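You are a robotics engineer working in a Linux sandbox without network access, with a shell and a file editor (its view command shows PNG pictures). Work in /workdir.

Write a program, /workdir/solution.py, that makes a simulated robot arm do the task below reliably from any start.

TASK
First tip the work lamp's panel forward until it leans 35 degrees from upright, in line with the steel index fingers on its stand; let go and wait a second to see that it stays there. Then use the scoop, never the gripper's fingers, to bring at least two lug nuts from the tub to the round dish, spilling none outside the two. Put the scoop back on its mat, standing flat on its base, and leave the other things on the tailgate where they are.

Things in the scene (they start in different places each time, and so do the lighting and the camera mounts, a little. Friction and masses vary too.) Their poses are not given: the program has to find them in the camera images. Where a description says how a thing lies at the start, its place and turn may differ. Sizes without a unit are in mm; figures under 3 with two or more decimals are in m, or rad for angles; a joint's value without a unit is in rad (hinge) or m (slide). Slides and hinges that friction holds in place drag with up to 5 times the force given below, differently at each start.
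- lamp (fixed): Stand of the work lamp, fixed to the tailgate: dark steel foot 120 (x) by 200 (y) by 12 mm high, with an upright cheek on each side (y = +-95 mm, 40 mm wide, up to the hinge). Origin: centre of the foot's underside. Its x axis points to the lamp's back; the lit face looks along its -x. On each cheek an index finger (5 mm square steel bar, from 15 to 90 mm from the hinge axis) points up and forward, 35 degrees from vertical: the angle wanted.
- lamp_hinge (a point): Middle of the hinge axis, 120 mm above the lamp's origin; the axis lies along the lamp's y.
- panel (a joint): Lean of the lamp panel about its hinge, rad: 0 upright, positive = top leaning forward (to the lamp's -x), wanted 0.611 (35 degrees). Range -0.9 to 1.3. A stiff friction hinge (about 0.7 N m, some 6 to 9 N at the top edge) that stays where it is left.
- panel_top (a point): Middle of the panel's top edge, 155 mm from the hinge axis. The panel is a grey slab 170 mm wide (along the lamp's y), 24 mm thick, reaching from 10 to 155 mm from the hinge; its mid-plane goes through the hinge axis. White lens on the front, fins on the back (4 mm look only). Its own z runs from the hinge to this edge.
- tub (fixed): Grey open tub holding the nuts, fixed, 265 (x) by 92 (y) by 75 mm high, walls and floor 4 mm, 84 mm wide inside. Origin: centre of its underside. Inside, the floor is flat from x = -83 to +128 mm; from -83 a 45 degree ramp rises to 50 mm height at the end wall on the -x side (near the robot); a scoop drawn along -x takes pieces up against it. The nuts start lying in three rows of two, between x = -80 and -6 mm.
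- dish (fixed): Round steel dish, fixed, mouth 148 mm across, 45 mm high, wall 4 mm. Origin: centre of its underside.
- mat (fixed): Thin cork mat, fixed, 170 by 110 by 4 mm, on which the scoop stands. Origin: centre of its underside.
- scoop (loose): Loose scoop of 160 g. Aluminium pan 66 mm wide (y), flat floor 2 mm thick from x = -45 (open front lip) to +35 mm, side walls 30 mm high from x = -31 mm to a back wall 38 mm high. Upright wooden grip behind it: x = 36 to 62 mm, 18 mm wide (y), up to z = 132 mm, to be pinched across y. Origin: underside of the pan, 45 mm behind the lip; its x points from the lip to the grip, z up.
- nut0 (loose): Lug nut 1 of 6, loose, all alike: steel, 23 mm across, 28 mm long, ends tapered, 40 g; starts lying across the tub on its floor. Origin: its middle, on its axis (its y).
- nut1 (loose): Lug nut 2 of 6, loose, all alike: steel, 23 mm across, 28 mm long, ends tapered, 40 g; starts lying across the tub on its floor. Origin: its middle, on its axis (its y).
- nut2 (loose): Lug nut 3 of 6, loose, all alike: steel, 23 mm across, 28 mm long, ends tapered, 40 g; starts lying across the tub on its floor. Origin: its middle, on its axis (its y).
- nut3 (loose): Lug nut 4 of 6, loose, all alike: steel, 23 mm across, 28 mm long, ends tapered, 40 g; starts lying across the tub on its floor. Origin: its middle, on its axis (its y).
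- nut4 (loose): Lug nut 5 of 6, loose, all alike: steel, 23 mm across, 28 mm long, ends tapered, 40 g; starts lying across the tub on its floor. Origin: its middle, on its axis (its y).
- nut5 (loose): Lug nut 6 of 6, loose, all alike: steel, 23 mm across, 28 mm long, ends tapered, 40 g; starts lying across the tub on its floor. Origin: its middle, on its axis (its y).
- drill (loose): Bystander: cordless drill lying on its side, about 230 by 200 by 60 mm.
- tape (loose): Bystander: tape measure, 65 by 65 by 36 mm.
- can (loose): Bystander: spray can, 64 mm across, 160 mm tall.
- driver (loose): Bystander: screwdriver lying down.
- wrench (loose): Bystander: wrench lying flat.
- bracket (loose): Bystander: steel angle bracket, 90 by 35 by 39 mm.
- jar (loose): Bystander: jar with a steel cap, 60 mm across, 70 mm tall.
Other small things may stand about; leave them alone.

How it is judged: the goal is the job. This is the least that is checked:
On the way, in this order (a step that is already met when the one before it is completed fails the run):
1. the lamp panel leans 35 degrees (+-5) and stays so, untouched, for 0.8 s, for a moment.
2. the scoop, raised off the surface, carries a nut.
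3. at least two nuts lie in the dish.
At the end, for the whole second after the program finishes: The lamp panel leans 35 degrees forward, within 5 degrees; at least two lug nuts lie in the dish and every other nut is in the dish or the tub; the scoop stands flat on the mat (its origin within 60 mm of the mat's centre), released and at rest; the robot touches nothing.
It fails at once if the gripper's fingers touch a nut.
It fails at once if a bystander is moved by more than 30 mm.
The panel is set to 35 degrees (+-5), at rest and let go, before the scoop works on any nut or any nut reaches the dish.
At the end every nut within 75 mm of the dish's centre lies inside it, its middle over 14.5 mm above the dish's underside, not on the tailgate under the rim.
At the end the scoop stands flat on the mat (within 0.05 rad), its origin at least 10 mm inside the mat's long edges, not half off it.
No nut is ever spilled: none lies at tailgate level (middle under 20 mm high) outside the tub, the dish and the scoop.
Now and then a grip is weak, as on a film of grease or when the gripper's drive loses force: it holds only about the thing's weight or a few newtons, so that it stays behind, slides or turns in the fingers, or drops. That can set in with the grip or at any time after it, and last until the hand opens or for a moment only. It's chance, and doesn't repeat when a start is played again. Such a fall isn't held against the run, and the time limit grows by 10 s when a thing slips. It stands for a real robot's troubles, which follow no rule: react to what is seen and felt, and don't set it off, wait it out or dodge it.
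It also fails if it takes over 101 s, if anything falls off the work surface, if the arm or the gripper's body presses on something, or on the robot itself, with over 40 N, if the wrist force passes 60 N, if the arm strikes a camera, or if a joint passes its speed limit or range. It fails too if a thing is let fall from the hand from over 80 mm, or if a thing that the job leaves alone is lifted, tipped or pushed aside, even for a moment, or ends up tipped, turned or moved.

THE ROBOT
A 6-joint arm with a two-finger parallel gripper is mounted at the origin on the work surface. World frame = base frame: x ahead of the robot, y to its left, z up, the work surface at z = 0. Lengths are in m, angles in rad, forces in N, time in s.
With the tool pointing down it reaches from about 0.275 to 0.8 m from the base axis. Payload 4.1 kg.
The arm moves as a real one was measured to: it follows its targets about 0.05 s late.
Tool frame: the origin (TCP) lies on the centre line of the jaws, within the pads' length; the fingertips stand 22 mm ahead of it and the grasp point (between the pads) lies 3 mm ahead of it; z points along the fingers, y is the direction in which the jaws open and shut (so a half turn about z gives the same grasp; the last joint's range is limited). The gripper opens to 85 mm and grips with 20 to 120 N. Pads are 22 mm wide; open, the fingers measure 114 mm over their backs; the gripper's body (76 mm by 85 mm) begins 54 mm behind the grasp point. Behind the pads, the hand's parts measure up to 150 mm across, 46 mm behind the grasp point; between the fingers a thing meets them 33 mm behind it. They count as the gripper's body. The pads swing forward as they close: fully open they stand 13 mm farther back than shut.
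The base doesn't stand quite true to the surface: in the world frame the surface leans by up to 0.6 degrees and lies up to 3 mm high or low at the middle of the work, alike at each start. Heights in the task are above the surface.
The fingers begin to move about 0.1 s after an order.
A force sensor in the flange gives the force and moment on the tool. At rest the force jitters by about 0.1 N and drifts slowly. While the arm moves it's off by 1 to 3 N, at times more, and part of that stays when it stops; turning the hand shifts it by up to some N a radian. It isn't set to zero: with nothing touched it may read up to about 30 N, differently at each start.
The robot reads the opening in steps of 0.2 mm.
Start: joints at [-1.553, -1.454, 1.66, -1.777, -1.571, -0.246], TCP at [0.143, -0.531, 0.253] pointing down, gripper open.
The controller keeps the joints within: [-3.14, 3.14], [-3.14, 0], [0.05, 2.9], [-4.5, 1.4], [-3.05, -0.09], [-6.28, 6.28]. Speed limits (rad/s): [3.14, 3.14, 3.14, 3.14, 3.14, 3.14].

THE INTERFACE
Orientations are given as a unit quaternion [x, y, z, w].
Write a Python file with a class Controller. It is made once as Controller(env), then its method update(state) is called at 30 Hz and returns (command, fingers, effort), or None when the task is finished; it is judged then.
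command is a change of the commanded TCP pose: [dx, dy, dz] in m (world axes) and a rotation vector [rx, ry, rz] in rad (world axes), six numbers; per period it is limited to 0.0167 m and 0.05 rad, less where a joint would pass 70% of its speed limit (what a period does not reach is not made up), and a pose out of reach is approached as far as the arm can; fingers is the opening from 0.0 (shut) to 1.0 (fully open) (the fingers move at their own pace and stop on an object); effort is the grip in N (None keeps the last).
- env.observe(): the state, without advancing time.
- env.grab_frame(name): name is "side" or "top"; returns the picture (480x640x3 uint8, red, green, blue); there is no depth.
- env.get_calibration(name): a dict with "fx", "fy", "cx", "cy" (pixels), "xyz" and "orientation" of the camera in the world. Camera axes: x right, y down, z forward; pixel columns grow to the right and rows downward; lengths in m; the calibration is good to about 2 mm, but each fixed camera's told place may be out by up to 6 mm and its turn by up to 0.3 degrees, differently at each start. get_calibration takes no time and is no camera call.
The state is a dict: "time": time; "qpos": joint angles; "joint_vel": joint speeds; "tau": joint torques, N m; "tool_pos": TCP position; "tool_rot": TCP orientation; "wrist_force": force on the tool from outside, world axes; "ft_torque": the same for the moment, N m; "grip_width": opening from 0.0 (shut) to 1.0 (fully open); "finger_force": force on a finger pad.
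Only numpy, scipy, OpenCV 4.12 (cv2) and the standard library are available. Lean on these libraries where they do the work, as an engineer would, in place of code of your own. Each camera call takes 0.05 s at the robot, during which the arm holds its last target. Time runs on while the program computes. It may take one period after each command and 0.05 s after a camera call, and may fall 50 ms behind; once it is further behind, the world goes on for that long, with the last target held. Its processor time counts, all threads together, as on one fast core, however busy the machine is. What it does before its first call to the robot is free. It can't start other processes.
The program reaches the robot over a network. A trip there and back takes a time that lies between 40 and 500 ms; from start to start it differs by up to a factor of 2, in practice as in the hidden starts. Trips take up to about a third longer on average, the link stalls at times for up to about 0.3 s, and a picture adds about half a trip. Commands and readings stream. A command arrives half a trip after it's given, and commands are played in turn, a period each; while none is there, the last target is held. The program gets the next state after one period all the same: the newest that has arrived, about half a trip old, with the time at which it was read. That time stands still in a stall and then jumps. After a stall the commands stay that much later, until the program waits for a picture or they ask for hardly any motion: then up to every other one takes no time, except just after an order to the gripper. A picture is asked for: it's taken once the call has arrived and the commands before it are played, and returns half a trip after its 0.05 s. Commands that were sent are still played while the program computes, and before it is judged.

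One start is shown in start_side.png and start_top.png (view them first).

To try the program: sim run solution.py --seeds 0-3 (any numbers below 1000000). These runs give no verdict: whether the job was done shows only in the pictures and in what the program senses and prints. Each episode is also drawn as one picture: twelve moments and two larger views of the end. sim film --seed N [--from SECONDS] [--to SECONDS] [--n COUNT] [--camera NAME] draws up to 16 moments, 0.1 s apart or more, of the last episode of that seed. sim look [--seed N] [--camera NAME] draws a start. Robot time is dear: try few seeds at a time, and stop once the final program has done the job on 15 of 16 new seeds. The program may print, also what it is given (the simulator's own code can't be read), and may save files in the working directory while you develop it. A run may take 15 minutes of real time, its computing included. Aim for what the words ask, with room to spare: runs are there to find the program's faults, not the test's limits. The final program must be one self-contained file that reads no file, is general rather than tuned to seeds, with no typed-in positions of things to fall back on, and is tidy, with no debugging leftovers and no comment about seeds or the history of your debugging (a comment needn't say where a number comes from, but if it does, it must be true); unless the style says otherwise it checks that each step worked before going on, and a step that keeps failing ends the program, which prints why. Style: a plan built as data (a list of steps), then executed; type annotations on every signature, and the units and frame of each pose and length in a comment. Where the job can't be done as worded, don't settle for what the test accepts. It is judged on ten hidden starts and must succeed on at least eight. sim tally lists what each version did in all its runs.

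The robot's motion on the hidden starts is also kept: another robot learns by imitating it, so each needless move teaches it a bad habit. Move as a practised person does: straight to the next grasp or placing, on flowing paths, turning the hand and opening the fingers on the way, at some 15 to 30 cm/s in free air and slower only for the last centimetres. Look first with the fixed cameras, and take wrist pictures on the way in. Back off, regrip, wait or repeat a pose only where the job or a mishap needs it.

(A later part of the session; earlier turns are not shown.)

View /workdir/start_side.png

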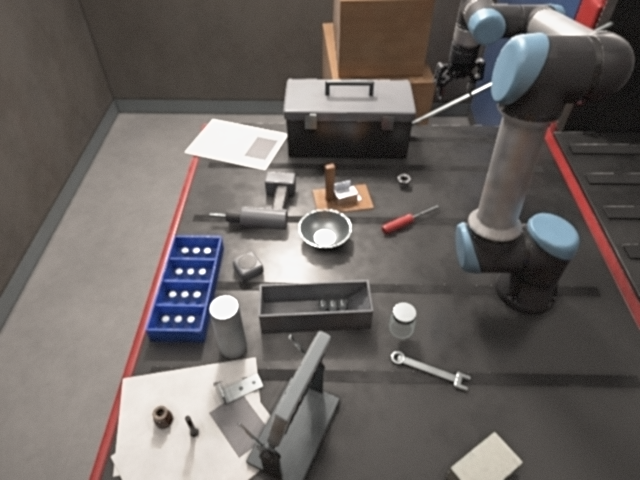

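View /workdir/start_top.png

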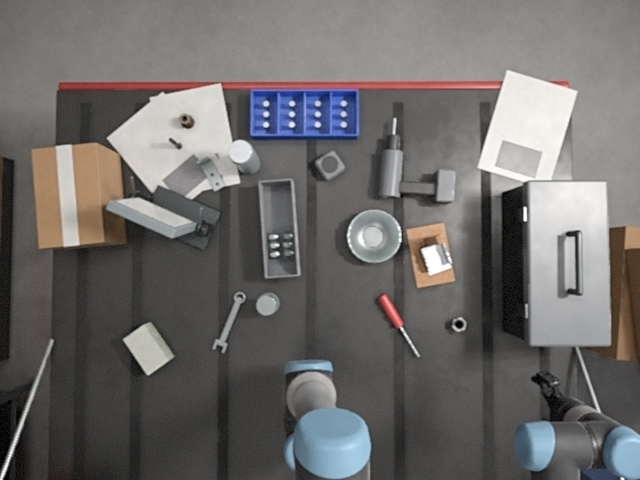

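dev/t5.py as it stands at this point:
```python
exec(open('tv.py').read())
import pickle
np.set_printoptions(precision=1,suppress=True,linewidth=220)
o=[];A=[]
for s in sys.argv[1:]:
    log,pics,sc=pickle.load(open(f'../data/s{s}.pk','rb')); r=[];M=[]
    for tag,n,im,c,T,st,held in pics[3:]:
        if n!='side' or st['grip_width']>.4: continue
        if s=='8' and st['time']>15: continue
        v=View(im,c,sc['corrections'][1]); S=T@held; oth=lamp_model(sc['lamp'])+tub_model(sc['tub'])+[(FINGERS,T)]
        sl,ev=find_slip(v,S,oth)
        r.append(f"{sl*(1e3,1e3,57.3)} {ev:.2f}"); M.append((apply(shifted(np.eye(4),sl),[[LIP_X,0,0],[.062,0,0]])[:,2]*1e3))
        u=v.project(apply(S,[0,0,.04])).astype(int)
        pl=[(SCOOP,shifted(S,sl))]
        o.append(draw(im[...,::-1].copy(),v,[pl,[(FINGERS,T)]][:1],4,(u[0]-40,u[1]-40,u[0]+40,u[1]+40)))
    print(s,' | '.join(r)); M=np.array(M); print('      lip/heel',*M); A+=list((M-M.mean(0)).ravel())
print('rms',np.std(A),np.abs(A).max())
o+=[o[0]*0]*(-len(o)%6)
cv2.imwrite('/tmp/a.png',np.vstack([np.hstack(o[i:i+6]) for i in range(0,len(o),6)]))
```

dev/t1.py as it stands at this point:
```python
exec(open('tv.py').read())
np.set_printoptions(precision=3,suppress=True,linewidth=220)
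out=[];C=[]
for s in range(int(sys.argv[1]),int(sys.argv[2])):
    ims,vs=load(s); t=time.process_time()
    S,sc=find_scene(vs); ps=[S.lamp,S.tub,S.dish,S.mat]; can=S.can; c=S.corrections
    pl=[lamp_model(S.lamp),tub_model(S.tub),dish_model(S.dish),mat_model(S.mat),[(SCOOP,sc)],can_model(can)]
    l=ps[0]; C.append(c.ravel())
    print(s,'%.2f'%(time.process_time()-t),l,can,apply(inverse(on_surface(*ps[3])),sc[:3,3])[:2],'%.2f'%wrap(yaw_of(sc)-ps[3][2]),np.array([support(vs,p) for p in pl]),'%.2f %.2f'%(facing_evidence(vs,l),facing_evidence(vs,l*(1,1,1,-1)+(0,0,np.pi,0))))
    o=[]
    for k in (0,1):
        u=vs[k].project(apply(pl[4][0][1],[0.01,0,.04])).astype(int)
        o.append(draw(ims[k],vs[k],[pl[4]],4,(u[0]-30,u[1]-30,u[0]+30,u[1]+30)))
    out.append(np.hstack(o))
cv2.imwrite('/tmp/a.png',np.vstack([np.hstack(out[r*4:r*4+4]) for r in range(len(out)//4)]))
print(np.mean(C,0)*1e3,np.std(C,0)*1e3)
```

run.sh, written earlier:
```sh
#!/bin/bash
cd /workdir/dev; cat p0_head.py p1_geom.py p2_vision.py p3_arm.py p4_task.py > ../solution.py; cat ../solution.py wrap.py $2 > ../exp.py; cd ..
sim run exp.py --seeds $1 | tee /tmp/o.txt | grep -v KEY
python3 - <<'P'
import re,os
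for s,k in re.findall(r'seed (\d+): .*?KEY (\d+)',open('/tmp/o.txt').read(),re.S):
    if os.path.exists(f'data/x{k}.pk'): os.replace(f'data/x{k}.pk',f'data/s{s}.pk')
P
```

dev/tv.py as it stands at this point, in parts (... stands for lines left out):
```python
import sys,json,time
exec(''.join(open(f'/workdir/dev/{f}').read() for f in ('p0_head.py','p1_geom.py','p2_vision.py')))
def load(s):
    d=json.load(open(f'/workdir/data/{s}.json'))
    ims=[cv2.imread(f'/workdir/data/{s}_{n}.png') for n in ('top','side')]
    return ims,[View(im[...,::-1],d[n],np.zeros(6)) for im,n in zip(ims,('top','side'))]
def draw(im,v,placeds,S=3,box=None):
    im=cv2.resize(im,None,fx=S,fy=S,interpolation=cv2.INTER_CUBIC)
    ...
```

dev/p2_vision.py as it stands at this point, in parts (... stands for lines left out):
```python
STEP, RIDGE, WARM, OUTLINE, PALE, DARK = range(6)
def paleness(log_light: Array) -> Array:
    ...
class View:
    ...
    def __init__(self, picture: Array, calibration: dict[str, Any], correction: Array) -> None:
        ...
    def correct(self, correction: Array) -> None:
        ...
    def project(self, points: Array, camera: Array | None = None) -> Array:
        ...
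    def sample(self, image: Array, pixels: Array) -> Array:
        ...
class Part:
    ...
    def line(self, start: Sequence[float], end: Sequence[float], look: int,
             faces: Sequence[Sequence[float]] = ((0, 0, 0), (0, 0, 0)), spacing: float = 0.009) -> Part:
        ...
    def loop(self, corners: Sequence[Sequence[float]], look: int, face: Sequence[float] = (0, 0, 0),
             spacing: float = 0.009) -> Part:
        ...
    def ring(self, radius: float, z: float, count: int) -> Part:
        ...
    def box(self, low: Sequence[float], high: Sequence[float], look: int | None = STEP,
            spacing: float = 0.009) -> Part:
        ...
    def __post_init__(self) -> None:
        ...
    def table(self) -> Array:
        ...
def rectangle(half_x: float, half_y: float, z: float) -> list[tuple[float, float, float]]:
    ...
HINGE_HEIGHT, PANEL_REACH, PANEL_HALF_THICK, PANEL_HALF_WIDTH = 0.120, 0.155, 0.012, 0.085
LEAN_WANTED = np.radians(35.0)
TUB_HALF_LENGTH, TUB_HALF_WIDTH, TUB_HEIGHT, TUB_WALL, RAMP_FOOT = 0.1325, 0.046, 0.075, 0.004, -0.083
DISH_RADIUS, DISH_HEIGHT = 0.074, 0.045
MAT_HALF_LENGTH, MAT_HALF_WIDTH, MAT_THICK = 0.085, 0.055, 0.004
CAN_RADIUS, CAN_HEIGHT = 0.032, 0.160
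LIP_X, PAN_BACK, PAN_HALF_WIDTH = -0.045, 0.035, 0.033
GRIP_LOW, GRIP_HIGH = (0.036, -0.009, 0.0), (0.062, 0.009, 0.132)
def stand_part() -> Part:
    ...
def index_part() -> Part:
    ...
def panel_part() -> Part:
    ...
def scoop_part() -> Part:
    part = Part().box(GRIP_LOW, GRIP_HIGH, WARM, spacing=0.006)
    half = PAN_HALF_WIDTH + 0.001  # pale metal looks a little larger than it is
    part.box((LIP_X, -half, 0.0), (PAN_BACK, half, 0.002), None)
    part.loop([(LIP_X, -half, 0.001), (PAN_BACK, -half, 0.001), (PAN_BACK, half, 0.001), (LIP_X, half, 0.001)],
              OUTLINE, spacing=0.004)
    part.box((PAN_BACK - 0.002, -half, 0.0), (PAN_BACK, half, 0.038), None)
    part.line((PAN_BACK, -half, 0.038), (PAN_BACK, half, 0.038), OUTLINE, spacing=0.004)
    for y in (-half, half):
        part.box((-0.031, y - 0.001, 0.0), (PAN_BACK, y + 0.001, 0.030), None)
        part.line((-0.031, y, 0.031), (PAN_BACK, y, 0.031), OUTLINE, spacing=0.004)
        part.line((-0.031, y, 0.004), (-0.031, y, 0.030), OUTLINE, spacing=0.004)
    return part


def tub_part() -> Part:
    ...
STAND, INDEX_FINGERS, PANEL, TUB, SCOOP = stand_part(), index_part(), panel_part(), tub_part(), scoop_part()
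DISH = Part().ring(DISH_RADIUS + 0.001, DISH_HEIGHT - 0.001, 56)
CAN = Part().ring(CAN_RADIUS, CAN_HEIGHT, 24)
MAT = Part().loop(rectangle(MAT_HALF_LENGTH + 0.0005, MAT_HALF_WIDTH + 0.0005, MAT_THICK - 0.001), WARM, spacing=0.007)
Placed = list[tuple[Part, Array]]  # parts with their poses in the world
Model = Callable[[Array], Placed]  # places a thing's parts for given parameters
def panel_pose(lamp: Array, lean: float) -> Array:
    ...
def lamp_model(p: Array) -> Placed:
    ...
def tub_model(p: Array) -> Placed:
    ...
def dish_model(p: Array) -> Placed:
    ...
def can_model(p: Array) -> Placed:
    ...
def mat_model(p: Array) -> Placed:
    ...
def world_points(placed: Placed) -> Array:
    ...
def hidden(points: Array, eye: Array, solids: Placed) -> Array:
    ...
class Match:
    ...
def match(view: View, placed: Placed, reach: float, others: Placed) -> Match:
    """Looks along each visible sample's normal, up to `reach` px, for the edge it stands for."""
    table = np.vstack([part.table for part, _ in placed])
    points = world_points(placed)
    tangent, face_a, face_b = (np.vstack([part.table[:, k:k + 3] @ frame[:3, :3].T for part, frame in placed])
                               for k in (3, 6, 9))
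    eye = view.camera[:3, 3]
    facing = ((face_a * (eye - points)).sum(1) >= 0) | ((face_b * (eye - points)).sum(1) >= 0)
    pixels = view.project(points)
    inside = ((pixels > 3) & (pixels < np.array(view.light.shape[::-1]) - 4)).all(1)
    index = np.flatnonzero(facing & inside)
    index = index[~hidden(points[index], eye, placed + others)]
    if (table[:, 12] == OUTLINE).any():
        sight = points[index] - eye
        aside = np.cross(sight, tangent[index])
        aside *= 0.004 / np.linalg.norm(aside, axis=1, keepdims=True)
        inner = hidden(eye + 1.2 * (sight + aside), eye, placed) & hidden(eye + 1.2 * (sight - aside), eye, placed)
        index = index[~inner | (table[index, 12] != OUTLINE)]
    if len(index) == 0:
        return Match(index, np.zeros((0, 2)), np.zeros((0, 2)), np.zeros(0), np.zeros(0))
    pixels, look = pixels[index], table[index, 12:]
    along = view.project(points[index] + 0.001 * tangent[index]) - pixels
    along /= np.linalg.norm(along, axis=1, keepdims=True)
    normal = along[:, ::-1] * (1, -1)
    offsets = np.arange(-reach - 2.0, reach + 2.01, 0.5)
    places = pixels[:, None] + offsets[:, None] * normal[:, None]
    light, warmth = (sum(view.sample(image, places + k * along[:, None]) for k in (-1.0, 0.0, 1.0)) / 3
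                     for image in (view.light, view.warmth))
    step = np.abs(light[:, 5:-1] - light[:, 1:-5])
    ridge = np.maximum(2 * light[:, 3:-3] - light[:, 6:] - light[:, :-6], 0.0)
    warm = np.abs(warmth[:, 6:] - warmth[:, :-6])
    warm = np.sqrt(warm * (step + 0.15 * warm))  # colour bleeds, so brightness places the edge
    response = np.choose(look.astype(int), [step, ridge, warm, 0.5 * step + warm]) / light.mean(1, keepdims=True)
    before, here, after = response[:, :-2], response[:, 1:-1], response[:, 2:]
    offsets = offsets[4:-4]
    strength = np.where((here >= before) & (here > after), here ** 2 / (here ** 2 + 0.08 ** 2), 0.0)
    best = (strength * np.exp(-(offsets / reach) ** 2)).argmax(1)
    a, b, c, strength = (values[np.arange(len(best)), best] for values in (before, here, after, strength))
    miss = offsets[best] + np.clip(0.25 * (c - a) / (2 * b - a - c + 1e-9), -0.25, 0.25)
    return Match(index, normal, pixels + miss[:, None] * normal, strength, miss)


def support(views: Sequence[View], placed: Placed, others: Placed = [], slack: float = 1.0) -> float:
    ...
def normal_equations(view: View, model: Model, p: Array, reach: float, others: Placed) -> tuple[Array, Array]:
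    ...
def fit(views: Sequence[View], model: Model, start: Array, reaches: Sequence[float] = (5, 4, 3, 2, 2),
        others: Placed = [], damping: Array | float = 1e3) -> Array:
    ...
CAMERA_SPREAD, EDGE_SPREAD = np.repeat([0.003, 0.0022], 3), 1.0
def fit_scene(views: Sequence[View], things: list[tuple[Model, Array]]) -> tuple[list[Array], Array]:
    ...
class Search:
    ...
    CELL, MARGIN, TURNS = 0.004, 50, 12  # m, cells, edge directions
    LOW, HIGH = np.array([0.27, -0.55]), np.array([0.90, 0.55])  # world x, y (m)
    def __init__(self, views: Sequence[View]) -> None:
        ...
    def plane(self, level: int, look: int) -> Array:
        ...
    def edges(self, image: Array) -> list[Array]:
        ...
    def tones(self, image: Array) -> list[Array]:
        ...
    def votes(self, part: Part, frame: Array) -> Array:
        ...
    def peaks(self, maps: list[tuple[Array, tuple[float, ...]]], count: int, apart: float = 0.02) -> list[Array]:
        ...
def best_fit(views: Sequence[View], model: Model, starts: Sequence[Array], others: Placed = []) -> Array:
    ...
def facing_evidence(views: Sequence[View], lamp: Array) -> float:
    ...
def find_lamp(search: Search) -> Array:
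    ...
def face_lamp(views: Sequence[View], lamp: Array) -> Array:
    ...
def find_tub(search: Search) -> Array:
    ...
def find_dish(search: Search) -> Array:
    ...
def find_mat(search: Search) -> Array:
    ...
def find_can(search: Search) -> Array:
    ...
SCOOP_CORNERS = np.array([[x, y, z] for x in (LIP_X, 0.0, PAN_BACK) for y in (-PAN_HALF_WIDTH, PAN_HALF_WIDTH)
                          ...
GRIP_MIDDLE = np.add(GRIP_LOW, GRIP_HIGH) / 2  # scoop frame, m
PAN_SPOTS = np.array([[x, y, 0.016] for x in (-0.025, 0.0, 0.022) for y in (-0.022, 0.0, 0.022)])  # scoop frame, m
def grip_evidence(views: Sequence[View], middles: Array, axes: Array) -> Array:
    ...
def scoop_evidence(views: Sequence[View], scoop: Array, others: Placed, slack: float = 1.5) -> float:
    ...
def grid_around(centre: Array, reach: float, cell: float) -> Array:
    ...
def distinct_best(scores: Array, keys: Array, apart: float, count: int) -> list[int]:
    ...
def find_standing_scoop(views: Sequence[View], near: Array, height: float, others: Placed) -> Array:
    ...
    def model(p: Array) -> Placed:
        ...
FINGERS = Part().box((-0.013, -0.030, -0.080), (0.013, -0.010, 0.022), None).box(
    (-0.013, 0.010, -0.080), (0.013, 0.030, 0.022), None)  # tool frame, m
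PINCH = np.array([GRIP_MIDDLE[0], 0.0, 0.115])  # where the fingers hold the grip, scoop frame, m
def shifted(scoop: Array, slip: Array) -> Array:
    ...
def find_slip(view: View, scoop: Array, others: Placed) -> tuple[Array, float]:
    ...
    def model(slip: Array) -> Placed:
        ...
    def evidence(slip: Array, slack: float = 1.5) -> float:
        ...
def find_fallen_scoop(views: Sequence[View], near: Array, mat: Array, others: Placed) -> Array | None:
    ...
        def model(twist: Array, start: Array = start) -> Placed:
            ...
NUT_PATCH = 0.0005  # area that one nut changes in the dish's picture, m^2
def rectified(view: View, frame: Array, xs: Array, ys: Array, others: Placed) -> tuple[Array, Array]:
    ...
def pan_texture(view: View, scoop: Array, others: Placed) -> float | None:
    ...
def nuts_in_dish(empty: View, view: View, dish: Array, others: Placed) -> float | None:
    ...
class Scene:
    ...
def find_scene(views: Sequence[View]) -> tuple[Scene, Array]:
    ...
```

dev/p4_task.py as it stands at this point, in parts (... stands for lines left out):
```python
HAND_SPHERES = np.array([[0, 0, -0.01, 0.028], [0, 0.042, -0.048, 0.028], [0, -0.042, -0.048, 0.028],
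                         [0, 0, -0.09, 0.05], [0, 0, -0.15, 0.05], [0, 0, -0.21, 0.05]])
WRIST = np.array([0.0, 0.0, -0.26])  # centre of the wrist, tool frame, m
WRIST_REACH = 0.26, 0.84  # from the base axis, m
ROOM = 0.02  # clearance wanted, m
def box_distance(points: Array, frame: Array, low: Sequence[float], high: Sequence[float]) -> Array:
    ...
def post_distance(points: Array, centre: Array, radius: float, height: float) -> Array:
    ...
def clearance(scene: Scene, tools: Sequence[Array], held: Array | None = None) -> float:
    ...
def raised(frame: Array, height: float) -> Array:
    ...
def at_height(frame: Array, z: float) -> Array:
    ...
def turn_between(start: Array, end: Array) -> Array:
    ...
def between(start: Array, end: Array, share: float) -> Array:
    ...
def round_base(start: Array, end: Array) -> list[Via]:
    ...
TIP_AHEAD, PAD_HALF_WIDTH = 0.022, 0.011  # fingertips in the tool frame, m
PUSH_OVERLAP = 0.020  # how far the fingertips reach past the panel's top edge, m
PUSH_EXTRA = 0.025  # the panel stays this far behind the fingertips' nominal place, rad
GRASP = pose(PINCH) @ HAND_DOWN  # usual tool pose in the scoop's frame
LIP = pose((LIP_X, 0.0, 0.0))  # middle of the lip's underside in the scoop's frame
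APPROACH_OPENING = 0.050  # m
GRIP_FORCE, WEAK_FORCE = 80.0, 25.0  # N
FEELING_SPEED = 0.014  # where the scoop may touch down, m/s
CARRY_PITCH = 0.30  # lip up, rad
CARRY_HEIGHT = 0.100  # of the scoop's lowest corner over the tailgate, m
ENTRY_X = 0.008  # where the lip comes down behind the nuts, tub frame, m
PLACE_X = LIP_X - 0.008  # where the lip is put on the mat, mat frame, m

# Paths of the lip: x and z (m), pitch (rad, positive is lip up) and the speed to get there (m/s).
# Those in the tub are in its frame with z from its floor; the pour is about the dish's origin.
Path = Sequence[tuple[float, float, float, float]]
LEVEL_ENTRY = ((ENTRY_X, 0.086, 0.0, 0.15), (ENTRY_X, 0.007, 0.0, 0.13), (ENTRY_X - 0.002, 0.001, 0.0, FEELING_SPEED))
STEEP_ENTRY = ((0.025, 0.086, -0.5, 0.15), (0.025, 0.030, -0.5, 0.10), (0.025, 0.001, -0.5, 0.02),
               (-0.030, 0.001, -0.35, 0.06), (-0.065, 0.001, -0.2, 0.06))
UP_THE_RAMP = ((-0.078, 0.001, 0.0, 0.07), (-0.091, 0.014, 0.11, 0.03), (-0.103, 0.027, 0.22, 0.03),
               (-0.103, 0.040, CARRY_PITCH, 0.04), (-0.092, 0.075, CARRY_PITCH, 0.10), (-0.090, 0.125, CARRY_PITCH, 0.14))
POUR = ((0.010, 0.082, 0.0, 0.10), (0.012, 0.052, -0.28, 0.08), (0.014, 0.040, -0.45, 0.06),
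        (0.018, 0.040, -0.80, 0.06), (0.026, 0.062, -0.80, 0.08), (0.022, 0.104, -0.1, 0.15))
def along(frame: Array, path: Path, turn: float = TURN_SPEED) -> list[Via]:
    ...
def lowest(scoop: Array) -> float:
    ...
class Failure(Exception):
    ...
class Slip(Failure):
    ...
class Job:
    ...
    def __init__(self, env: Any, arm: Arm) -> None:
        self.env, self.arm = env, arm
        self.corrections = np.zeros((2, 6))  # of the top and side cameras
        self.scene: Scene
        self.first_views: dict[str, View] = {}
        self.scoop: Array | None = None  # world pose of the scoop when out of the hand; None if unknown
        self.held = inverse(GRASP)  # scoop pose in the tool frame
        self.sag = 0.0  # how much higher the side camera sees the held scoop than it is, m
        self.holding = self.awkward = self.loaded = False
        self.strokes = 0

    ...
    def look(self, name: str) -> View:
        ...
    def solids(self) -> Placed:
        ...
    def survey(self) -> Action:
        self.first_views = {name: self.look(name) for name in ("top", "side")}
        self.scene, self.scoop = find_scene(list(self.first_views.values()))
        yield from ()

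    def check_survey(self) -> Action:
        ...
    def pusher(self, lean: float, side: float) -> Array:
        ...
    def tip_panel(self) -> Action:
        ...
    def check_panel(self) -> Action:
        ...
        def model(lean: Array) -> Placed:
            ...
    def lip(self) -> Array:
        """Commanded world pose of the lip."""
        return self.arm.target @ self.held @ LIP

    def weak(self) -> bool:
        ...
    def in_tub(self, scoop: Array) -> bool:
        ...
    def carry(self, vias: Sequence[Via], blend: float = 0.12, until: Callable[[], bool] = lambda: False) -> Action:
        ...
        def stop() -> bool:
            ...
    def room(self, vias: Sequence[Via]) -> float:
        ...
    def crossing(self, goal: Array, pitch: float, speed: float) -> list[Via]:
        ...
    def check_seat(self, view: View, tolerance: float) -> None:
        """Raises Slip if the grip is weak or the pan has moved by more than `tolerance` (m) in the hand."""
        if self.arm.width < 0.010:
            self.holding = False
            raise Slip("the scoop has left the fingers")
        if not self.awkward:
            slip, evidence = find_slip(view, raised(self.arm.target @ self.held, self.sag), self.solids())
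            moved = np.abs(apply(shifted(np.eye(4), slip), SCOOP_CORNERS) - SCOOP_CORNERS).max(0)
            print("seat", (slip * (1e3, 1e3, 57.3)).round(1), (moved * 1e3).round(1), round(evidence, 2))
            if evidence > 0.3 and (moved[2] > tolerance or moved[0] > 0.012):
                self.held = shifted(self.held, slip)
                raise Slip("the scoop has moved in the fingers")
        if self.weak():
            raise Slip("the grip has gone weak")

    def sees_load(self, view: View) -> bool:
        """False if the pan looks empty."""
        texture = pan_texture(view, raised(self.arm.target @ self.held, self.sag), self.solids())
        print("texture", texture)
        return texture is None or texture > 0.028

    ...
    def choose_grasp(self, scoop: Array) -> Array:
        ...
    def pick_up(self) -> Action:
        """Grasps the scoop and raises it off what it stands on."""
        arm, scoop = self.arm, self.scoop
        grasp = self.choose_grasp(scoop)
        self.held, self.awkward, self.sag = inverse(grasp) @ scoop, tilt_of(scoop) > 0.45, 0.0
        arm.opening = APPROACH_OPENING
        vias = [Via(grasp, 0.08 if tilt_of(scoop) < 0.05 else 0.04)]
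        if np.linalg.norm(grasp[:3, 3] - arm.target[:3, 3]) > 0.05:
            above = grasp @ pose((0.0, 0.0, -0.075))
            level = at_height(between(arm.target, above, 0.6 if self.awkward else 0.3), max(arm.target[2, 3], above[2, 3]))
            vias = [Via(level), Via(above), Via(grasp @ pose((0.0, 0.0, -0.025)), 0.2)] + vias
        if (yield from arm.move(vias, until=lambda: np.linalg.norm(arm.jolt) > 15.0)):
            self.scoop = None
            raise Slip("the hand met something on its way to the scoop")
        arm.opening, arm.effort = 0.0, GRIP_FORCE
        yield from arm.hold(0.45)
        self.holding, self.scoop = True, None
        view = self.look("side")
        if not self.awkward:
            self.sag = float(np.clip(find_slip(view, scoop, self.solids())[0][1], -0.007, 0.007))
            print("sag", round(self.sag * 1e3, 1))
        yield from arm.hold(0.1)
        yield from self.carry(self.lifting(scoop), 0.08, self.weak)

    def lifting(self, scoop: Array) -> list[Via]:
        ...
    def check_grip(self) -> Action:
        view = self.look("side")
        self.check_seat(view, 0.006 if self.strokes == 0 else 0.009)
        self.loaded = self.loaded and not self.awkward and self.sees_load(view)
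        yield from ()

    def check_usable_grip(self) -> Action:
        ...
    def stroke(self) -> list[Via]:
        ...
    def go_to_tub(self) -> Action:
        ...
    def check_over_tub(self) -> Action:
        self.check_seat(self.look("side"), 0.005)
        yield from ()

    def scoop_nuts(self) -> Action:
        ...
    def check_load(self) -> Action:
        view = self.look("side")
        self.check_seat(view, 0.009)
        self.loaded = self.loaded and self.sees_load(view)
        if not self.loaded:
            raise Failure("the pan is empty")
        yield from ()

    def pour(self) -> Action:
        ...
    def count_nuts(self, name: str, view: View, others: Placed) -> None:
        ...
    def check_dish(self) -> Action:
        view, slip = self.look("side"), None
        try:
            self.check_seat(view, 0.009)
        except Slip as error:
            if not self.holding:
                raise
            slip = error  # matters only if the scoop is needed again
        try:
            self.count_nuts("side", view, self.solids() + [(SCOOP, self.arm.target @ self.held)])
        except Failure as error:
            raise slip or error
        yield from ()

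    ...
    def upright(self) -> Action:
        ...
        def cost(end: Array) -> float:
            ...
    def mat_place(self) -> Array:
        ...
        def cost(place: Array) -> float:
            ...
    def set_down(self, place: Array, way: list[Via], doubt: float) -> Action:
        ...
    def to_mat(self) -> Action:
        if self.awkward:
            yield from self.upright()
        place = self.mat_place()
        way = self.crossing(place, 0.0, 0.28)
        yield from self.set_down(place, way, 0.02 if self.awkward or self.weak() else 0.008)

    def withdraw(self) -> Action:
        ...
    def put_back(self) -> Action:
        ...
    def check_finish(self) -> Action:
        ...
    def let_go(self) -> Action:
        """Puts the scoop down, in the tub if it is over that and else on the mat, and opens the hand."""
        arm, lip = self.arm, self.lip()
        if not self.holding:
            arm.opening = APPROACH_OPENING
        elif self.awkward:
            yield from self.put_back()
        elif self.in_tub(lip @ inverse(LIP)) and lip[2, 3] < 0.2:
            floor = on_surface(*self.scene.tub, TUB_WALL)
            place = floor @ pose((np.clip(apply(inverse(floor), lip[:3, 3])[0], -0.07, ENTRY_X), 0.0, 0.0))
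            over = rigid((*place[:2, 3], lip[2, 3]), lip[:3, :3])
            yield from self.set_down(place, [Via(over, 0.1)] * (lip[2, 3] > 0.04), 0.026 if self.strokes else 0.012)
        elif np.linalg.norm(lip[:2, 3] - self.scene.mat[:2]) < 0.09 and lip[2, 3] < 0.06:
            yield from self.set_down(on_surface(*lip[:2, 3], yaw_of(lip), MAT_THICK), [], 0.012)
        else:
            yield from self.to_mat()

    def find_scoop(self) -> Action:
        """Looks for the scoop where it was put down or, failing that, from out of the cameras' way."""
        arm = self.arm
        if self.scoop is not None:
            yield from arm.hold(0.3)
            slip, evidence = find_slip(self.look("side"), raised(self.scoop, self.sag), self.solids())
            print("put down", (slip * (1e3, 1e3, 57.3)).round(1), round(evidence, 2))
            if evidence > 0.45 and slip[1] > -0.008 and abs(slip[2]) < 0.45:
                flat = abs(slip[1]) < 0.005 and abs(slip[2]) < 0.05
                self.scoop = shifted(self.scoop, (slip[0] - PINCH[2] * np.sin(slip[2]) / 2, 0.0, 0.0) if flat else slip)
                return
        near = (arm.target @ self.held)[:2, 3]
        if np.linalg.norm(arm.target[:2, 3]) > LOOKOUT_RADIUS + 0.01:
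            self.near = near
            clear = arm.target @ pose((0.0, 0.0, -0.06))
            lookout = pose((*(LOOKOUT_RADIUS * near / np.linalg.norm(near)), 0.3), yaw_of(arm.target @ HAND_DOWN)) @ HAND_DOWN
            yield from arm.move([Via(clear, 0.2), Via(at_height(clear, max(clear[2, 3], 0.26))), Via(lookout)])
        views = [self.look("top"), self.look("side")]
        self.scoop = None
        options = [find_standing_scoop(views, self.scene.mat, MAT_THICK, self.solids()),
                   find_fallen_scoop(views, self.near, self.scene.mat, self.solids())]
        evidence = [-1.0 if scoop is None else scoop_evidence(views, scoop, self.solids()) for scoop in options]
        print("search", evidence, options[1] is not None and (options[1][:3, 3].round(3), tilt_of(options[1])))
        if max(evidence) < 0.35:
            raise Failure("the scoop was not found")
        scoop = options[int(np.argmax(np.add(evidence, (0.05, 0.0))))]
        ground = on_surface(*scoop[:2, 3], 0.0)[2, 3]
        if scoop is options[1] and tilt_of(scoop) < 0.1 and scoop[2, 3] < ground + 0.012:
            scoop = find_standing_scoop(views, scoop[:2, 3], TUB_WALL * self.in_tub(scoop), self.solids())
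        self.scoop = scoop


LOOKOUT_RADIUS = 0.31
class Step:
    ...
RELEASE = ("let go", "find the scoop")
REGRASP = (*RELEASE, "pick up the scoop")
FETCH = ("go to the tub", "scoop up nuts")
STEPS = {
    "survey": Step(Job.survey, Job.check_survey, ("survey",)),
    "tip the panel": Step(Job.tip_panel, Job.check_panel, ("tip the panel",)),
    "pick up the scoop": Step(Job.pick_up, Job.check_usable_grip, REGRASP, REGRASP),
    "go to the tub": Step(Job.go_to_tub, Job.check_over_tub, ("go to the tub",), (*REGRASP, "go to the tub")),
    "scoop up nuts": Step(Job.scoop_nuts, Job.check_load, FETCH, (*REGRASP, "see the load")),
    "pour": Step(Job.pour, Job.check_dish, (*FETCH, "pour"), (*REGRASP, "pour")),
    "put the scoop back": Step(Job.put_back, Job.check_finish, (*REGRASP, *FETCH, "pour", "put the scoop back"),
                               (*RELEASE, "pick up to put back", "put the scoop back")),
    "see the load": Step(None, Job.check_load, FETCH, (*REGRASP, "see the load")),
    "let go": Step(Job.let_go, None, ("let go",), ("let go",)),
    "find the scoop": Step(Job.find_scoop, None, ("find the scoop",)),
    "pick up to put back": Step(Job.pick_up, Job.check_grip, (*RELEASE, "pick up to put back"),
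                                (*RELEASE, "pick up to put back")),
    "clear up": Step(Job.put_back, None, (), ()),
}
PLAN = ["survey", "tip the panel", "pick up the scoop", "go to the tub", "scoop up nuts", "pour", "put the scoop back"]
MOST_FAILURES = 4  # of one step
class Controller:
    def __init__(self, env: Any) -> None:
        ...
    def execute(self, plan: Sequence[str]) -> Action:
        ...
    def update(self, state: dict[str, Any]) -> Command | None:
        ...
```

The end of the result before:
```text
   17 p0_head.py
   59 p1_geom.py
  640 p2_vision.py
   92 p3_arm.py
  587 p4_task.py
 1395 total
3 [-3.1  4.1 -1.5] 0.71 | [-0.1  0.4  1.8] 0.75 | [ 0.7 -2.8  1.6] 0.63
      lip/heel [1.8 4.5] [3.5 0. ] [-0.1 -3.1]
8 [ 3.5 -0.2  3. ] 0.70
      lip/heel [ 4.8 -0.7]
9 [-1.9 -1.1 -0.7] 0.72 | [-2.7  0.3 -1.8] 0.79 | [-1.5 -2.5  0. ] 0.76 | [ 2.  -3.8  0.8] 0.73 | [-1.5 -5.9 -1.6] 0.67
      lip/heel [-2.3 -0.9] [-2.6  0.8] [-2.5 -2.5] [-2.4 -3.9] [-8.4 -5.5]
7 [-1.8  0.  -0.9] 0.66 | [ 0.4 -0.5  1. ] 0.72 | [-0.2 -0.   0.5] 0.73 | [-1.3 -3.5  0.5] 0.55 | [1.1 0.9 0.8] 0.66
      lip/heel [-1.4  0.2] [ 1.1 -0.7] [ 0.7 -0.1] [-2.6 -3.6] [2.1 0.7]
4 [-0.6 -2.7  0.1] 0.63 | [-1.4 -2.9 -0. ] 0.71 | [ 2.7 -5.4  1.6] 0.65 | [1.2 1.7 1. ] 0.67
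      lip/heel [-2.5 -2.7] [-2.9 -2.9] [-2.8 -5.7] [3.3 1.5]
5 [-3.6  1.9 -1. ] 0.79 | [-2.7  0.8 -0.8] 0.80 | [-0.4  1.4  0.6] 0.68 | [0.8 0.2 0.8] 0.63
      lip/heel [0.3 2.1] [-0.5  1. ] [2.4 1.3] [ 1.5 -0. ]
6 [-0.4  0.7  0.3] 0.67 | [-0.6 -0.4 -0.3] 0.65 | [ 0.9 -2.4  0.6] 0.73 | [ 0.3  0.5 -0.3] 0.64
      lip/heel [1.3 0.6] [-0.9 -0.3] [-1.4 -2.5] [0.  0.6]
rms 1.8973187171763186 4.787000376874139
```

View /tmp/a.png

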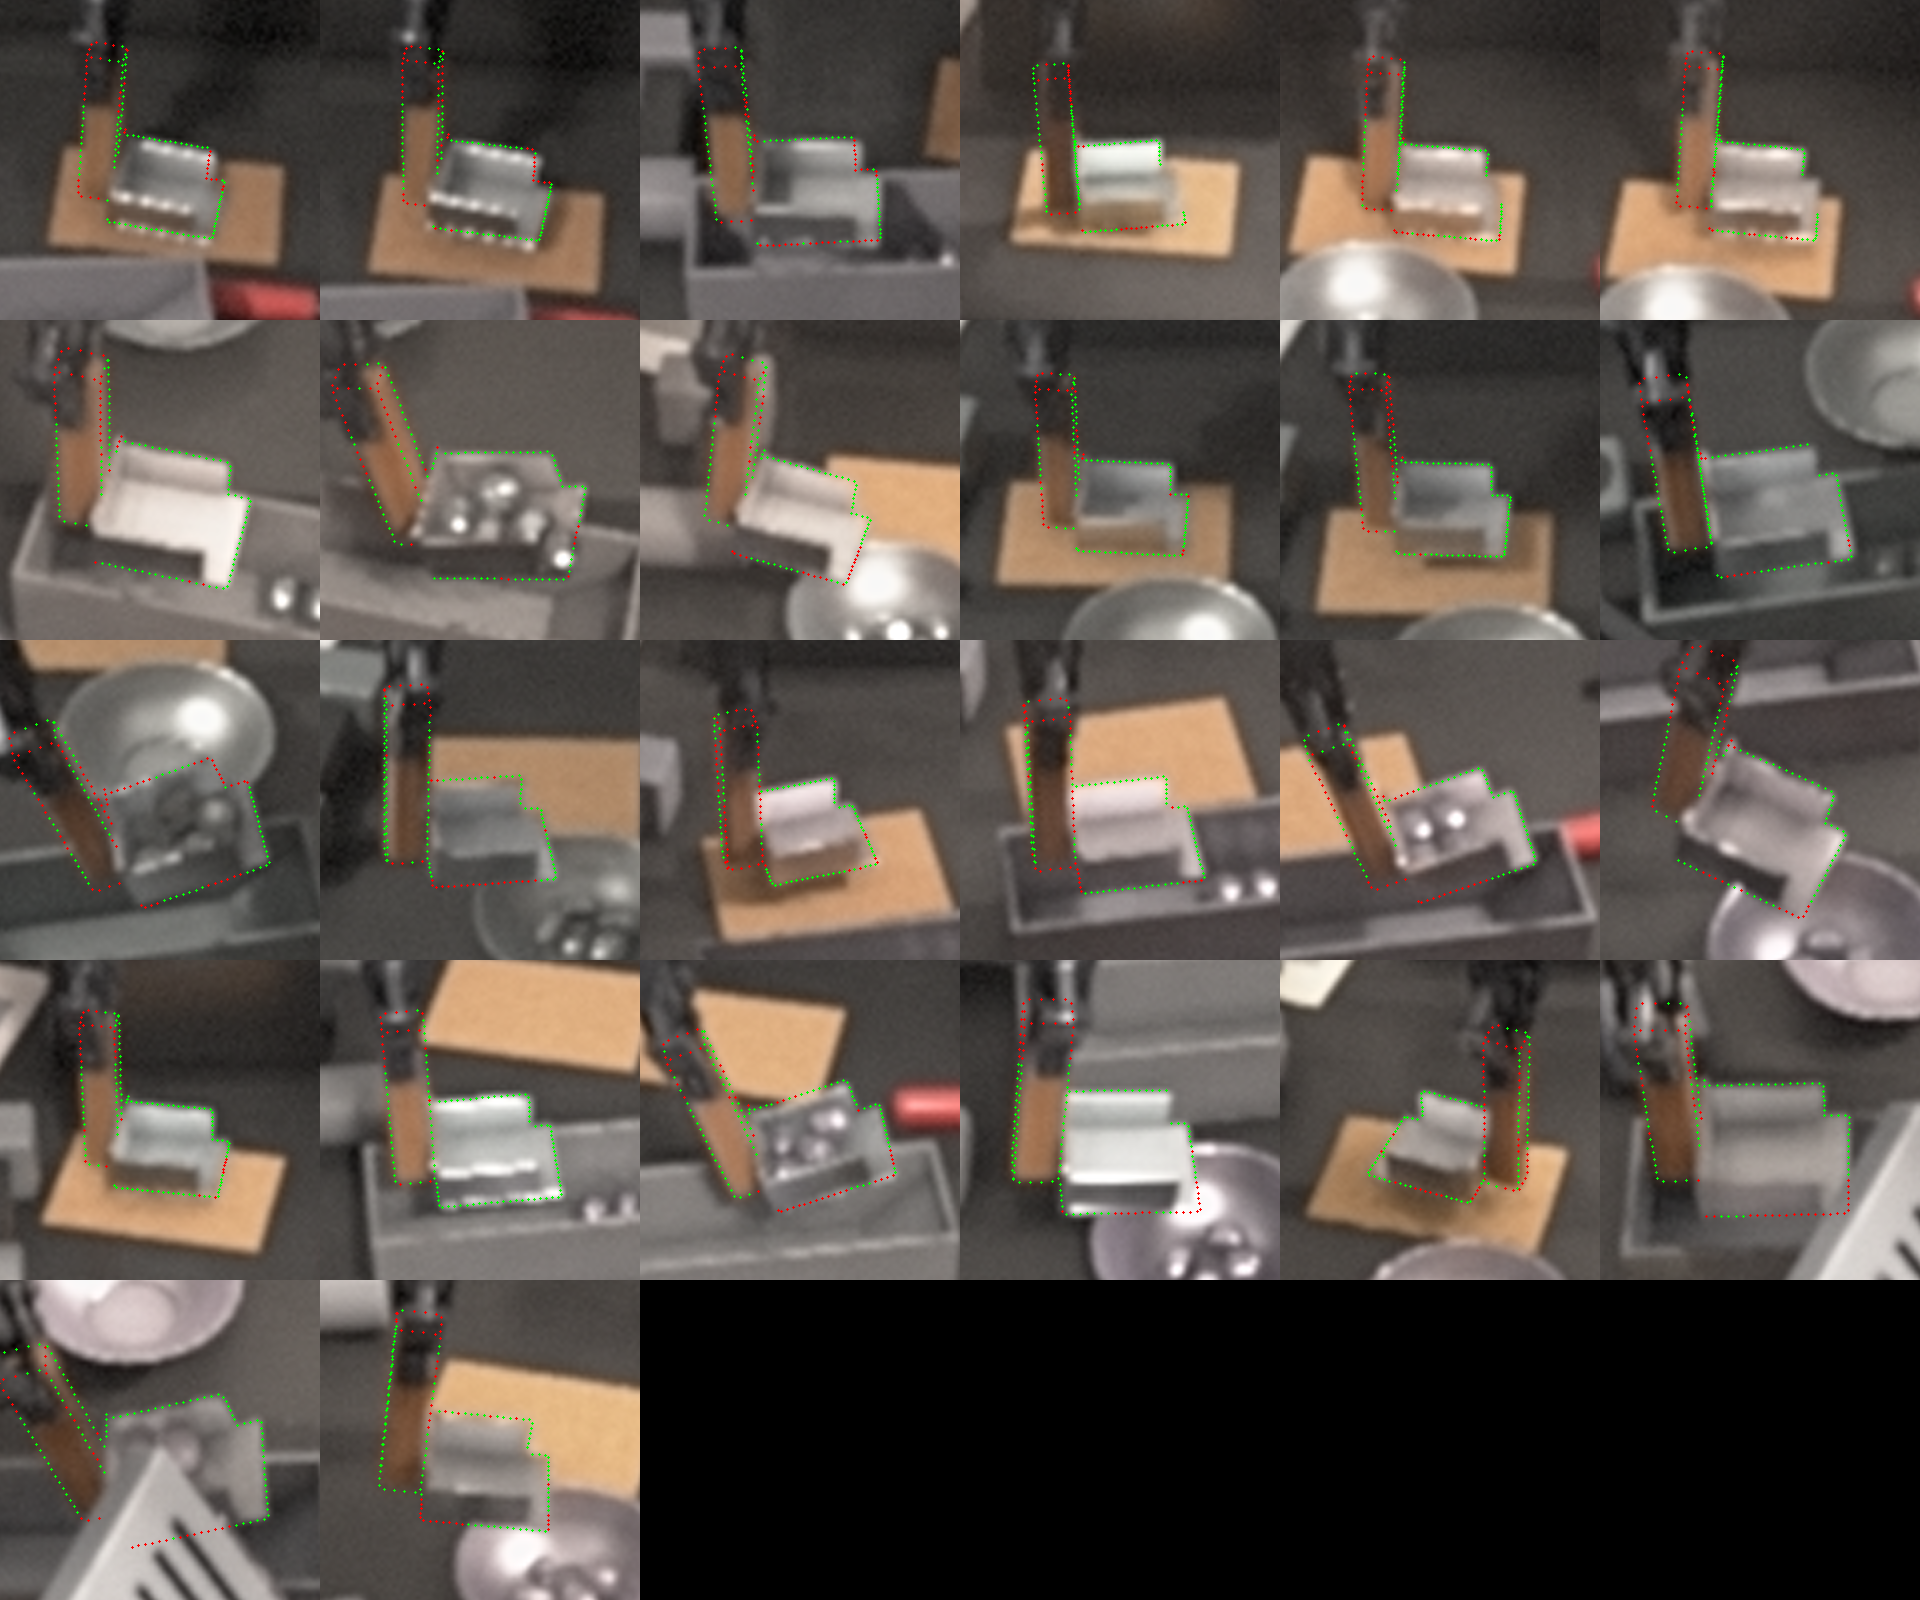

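```bash
cd /workdir/dev; python3 - <<'E'
s=open('p2_vision.py').read()
s=s.replace('''    facing = ((face_a * (eye - points)).sum(1) >= 0) | ((face_b * (eye - points)).sum(1) >= 0)
''','''    shows_a, shows_b = ((face * (eye - points)).sum(1) for face in (face_a, face_b))
    facing = np.where(table[:, 12] == WARM, shows_a * shows_b <= 0, (shows_a >= 0) | (shows_b >= 0))
''')
s=s.replace("Part().box(GRIP_LOW, GRIP_HIGH, WARM, spacing=0.006)","Part().box(GRIP_LOW, GRIP_HIGH, WARM, spacing=0.004)")
open('p2_vision.py','w').write(s)
E
python3 t5.py 3 8 9 7 4 5 6;OPENBLAS_NUM_THREADS=1 python3 t1.py 0 24 | cut -c1-120
```

```text
3 [-2.7  3.8 -1.3] 0.70 | [-0.4  0.6  1.5] 0.75 | [ 0.4 -2.1  1.4] 0.63
      lip/heel [1.8 4.1] [3.2 0.3] [ 0.2 -2.4]
8 [ 3.6 -0.5  3.1] 0.69
      lip/heel [ 4.7 -1.1]
9 [-1.  -1.6 -0.2] 0.69 | [-2.2  0.  -1.6] 0.77 | [ 0.2 -3.3  1. ] 0.79 | [ 2.1 -3.8  0.9] 0.77 | [-0.8 -6.2 -0.9] 0.66
      lip/heel [-1.9 -1.5] [-2.6  0.5] [-1.5 -3.5] [-2.3 -4. ] [-7.6 -6. ]
7 [-0.5 -0.6 -0. ] 0.65 | [-0.8  0.2  0.2] 0.74 | [-0.1 -0.   0.6] 0.73 | [ 1.4 -4.6  1.9] 0.54 | [-0.6  2.  -0.1] 0.68
      lip/heel [-0.7 -0.6] [0.5 0.1] [ 0.9 -0.2] [-1.4 -5. ] [1.9 2. ]
4 [ 3.1 -4.7  2.2] 0.67 | [-2.1 -2.5 -0.4] 0.71 | [ 2.1 -4.8  1.4] 0.64 | [1.7 1.6 1.2] 0.64
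      lip/heel [-1.1 -5.1] [-3.2 -2.4] [-2.3 -5. ] [3.6 1.4]
5 [-2.7  1.6 -0.9] 0.80 | [-2.6  1.  -0.8] 0.81 | [1.2 0.7 1.5] 0.69 | [-0.9  0.9  0.1] 0.65
      lip/heel [0.2 1.8] [-0.4  1.1] [3.2 0.4] [1.  0.9]
6 [ 1.6 -0.9  1.8] 0.69 | [-0.1 -0.6 -0. ] 0.67 | [ 0.3 -2.   0.2] 0.75 | [ 0.5  0.4 -0.1] 0.64
      lip/heel [ 2.1 -1.2] [-0.6 -0.6] [-1.7 -2. ] [0.2 0.5]
rms 1.8763444763091586 4.401193385511023
0 1.63 [0.523 0.282 3.178 0.041] [0.688 0.144] [-0.011 -0.011] 0.03 [0.64  0.891 0.912 0.791 0.7   0.679] 1.24 0.13
1 1.64 [ 0.578  0.259  3.037 -0.341] [0.879 0.249] [-0.002 -0.007] 0.10 [0.624 0.878 0.896 0.843 0.688 0.564] 0.49 0.13
2 1.77 [ 0.412  0.313  3.49  -0.398] [0.738 0.12 ] [-0.014  0.008] -0.01 [0.654 0.933 0.94  0.827 0.594 0.708] 0.42 0.08
3 1.66 [ 0.47   0.254  3.011 -0.515] [0.739 0.142] [ 0.007 -0.001] -0.15 [0.62  0.873 0.949 0.822 0.588 0.709] 0.50 0.18
4 1.73 [ 0.527  0.323  3.261 -0.109] [0.734 0.131] [ 0.013 -0.007] 0.11 [0.673 0.87  0.939 0.784 0.638 0.71 ] 0.60 0.14
5 1.68 [ 0.574  0.322  3.353 -0.033] [0.725 0.119] [-0.001  0.002] 0.10 [0.679 0.92  0.937 0.834 0.625 0.66 ] 1.51 0.18
6 1.82 [0.498 0.309 2.768 0.181] [0.761 0.227] [-0.007  0.005] 3.01 [0.694 0.89  0.891 0.843 0.584 0.547] 3.03 0.08
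7 1.72 [0.628 0.25  3.096 0.12 ] [0.737 0.055] [-0.007 -0.011] -0.02 [0.667 0.875 0.888 0.793 0.614 0.783] 3.28 0.15
8 1.75 [0.471 0.365 3.648 0.098] [0.715 0.143] [ 0.004 -0.   ] 0.00 [0.645 0.943 0.941 0.836 0.568 0.745] 2.85 0.25
9 1.76 [ 0.627  0.312  2.883 -0.031] [0.872 0.261] [-0.024 -0.013] 0.05 [0.63  0.881 0.87  0.77  0.648 0.537] 1.19 0.10
10 1.79 [ 0.534  0.259  2.538 -0.185] [0.706 0.135] [ 0.008 -0.008] -0.10 [0.648 0.81  0.933 0.746 0.764 0.675] 0.52 0.1
11 1.77 [ 0.453  0.265  2.995 -0.47 ] [0.731 0.114] [0.001 0.009] 0.17 [0.687 0.934 0.96  0.847 0.645 0.685] 0.79 0.17
12 1.69 [ 0.575  0.267  3.089 -0.127] [0.636 0.071] [ 0.005 -0.006] 0.14 [0.647 0.897 0.92  0.759 0.692 0.778] 0.63 0.10
13 1.67 [0.378 0.346 3.154 0.068] [0.872 0.239] [0.01  0.005] -0.04 [0.669 0.872 0.884 0.759 0.659 0.537] 0.20 0.04
14 1.66 [ 0.579  0.377  3.54  -0.078] [0.745 0.196] [0.005 0.01 ] 0.02 [0.688 0.95  0.953 0.848 0.628 0.726] 0.89 0.30
15 1.68 [ 0.601  0.329  2.621 -0.134] [0.818 0.242] [-0.009  0.001] -0.07 [0.656 0.936 0.931 0.733 0.68  0.677] 1.24 0.1
16 1.70 [ 0.545  0.297  2.889 -0.397] [0.739 0.105] [-0.01  -0.004] 0.11 [0.632 0.93  0.87  0.688 0.656 0.72 ] 0.48 0.19
17 1.64 [ 0.442  0.341  3.189 -0.415] [0.693 0.138] [ 0.004 -0.012] -0.13 [0.626 0.918 0.889 0.696 0.711 0.658] 0.43 0.1
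18 1.63 [0.376 0.369 2.708 0.176] [0.715 0.01 ] [0.01  0.002] -0.18 [0.737 0.95  0.917 0.844 0.502 0.733] 1.68 0.05
19 1.62 [ 0.559  0.383  3.208 -0.332] [0.741 0.129] [-0.002  0.003] -0.19 [0.62  0.935 0.891 0.628 0.683 0.787] 0.25 0.1
20 1.72 [ 0.489  0.347  3.241 -0.266] [0.707 0.171] [-0.005 -0.004] -2.98 [0.705 0.95  0.937 0.779 0.623 0.656] 0.71 0.3
21 1.77 [ 0.394  0.298  3.284 -0.491] [0.724 0.126] [-0.013  0.006] -0.01 [0.612 0.872 0.929 0.848 0.566 0.752] 0.46 0.1
22 1.92 [ 0.478  0.39   3.003 -0.214] [0.683 0.181] [-0.011 -0.003] -0.04 [0.71  0.91  0.944 0.806 0.646 0.632] 0.59 0.1
23 2.01 [ 0.519  0.36   2.884 -0.024] [0.726 0.111] [ 0.004 -0.01 ] 0.09 [0.709 0.961 0.946 0.804 0.643 0.881] 0.55 0.18
[ 0.631 -0.22  -1.767  0.051  0.16  -0.836  0.095 -1.499 -2.457 -0.017  0.366  0.871] [1.289 1.519 1.529 1.291 0.978 1.6
```

```bash
cd /workdir/dev; python3 - <<'E'
s=open('p2_vision.py').read()
s=s.replace('''    shows_a, shows_b = ((face * (eye - points)).sum(1) for face in (face_a, face_b))
    facing = np.where(table[:, 12] == WARM, shows_a * shows_b <= 0, (shows_a >= 0) | (shows_b >= 0))
''','''    facing = ((face_a * (eye - points)).sum(1) >= 0) | ((face_b * (eye - points)).sum(1) >= 0)
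''')
s=s.replace("Part().box(GRIP_LOW, GRIP_HIGH, WARM, spacing=0.004)","Part().box(GRIP_LOW, GRIP_HIGH, WARM, spacing=0.006)")
open('p2_vision.py','w').write(s)
s=open('p4_task.py').read()
def R(a,b):
    global s
    assert a in s,a
    s=s.replace(a,b)
R('''        self.sag = 0.0  # how much higher the side camera sees the held scoop than it is, m
''','')
R("raised(self.arm.target @ self.held, self.sag)","self.arm.target @ self.held")
R("self.held, self.awkward, self.sag = inverse(grasp) @ scoop, tilt_of(scoop) > 0.45, 0.0","self.held, self.awkward = inverse(grasp) @ scoop, tilt_of(scoop) > 0.45")
R('''        yield from arm.hold(0.45)
        self.holding, self.scoop = True, None
        view = self.look("side")
        if not self.awkward:
            self.sag = float(np.clip(find_slip(view, scoop, self.solids())[0][1], -0.007, 0.007))
            print("sag", round(self.sag * 1e3, 1))
        yield from arm.hold(0.1)
''','''        for _ in range(round(1.5 / PERIOD)):
            if not self.weak() or arm.width < 0.010:
                break
            yield from arm.hold(PERIOD)
        self.holding, self.scoop = True, None
''')
R("raised(self.scoop, self.sag)","self.scoop")
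R("moved[0] > 0.012","moved[0] > 0.014")
R("0.006 if self.strokes == 0 else 0.009","0.010")
R('self.look("side"), 0.005)','self.look("side"), 0.009)')
R("self.check_seat(view, 0.009)","self.check_seat(view, 0.012)")
R("(ENTRY_X, 0.007, 0.0, 0.13)","(ENTRY_X, 0.010, 0.0, 0.13)")
R("[Via(over, 0.1)] * (lip[2, 3] > 0.04)","[Via(over, 0.1)] if lip[2, 3] > 0.04 else []")
R('''abs(slip[1]) < 0.005 and abs(slip[2]) < 0.05''','''abs(slip[1]) < 0.007 and abs(slip[2]) < 0.09''')
R("slip[0] - PINCH[2] * np.sin(slip[2]) / 2","slip[0] - (PINCH - GRIP_MIDDLE)[2] * slip[2]")
R("CARRY_HEIGHT = 0.100","CARRY_HEIGHT = 0.096")
R("else 0.008)","else 0.010)")
open('p4_task.py','w').write(s)
E
cat > mk.py <<'E'
import sys,json
# seed:phase:delay:opening_mm:duration
spec={}
for a in sys.argv[1:]:
    s,ph,d,o,du=a.split(':'); k='%d'%(json.load(open(f'/workdir/data/{s}.json'))['top']['xyz'][0]*1e8); spec[k]=(ph,float(d),float(o),float(du))
print(f'''
SPEC={spec!r}
def _hook(s,c,st):
    if s.key not in SPEC: return c
    ph,d,o,du=SPEC[s.key]
    if not hasattr(s,'n') and s.log[-1][0]==ph: s.n=0
    if hasattr(s,'n'):
        s.n+=1
        if c[1]>0 and s.n/30>=d: s.n=10**6
        if d<=s.n/30<d+du:
            if not hasattr(s,'said'): s.said=1; print('EMULATE',ph,round(st['time'],2))
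            return c[0],o/85,c[2]
    return c
Controller.hook=_hook
''')
E
python3 mk.py 0:go_to_tub:0.8:19:0.5 1:scoop_nuts:1.8:18.2:9 10:pour:2.6:19:0.5 11:put_back:1.2:19:0.5 > hook.py; ./run.sh 0,1,10,11 hook.py
```

```text
seed 0: stopped at 22.60 s: the force at the wrist passed 60 N (22.6 s, 2.27 s of it while the program computed)
  peaks (forces smoothed over 0.04 s; joint_speed as a share of its limit): {'wrist_N': 66.26, 'joint_speed': 0.3}
  printed:
    the panel leans 35.0 degrees
    seat [ 3.2 -1.9  2.2] [2.6 0.  2.4] 0.75
    EMULATE go_to_tub 15.0
    15.9 s, go to the tub: the scoop has left the fingers
    search [np.float64(0.3260876700840718), np.float64(0.8107743347409165)] (array([ 0.648, -0.308,  0.037]), 0.9288869909159337)
seed 1: ran (50.16 s, 3.61 s of it while the program computed)
  peaks (forces smoothed over 0.04 s; joint_speed as a share of its limit): {'wrist_N': 11.89, 'joint_speed': 0.48}
  printed:
    the panel leans 35.4 degrees
    seat [ 1.4 -3.6  1.1] [1.1 0.  3.8] 0.74
    seat [-1.3 -3.3 -0.4] [1.2 0.  4. ] 0.71
    EMULATE scoop_nuts 18.58
    18.9 s, scoop up nuts: the grip has gone weak
    put down [11.5 -8.   1.2] 0.68
    search [np.float64(0.3509688518129269), np.float64(0.7104347513972074)] (array([ 0.579, -0.108,  0.001]), 0.054691903395940135)
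    seat [ 1.4 -4.8  0.4] [1.3 0.  4.9] 0.66
    texture 0.012987405993044376
    seat [ 1.5 -5.4  0.3] [1.4 0.  5.4] 0.66
    29.4 s, see the load: the pan is empty
    seat [ 2.4 -2.1  2.5] [2.7 0.  2.6] 0.69
    seat [-0.6 -5.3 -1.1] [1.6 0.  7.1] 0.74
    texture 0.05977870896458626
    seat [-0.1 -5.   0. ] [0.1 0.  5. ] 0.71
    count side 4.736
    end -0.009 0.003 0.79
    count top 3.5999999999999996
seed 10: ran (49.55 s, 3.21 s of it while the program computed)
  peaks (forces smoothed over 0.04 s; joint_speed as a share of its limit): {'wrist_N': 13.48, 'joint_speed': 0.54}
  printed:
    the panel leans 35.6 degrees
    seat [-1.6  0.4 -1.5] [1.4 0.  2. ] 0.69
    seat [-0.5 -1.4 -0.9] [1.4 0.  2.9] 0.64
    seat [ 1.4 -2.  -0.4] [2.3 0.  2.8] 0.64
    texture 0.05114687234163284
    EMULATE pour 24.94
    25.8 s, pour: the scoop has left the fingers
    search [np.float64(0.3885975084384542), np.float64(0.5751930130605032)] (array([ 0.575, -0.016,  0.032]), 0.5821877910299953)
    32.8 s, pick up the scoop: the scoop is held askew
    put down [-0.9 -4.1  0.2] 0.72
    seat [-1.5 -1.7 -0.9] [1.3 0.  3.2] 0.68
    seat [-0.4 -2.5 -0.2] [0.4 0.  2.8] 0.7
    count side None
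    end -0.008 0.003 0.78
    count top 3.96
seed 11: ran (47.56 s, 3.38 s of it while the program computed)
  peaks (forces smoothed over 0.04 s; joint_speed as a share of its limit): {'wrist_N': 18.18, 'joint_speed': 0.5}
  printed:
    the panel leans 34.7 degrees
    seat [1.4 1.1 1.3] [1.1 0.  3.2] 0.63
    seat [1.1 0.3 1.1] [1.1 0.  2.1] 0.7
    19.2 s, scoop up nuts: the grip has gone weak
    put down [ 4.  -4.3  0.7] 0.57
    seat [ 0.7 -1.4  1.5] [2.3 0.  1.7] 0.73
    texture 0.017121708020567894
    seat [ 0.5 -1.6  1.4] [2.2 0.  1.9] 0.72
    23.9 s, see the load: the pan is empty
    seat [-1.2  2.2 -2.1] [3.1 0.  2.7] 0.52
    seat [ 0.4 -0.6  1.2] [2.2 0.  1.5] 0.71
    texture 0.10831448435783386
    seat [ 1.7 -0.3  1.2] [1.3 0.  1.8] 0.7
    count side 5.216
    EMULATE put_back 39.72
    40.6 s, put the scoop back: the scoop has left the fingers
    search [np.float64(0.2780401287209789), np.float64(0.6064369557587468)] (array([ 0.46, -0.47,  0.07]), 1.777331871519886)
    42.8 s, pick up to put back: the scoop lies where it can't be grasped
    put down [ 0.  -7.6  0.2] 0.62
    44.5 s, pick up to put back: the scoop lies where it can't be grasped
    put down [ 0.1 -3.   0.1] 0.62
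    45.2 s, pick up to put back: the scoop lies where it can't be grasped
    put down [ 0.1 -2.3  0. ] 0.62
    45.8 s, pick up to put back: the scoop lies where it can't be grasped
    giving up: 'pick up to put back' keeps failing (the scoop lies where it can't be grasped)
seed 0 drawn, picture: /workdir/pics/film_40_0.png
seed 1 drawn, picture: /workdir/pics/film_40_1.png
seed 10 drawn, picture: /workdir/pics/film_40_10.png
seed 11 drawn, picture: /workdir/pics/film_40_11.png
4 run
```

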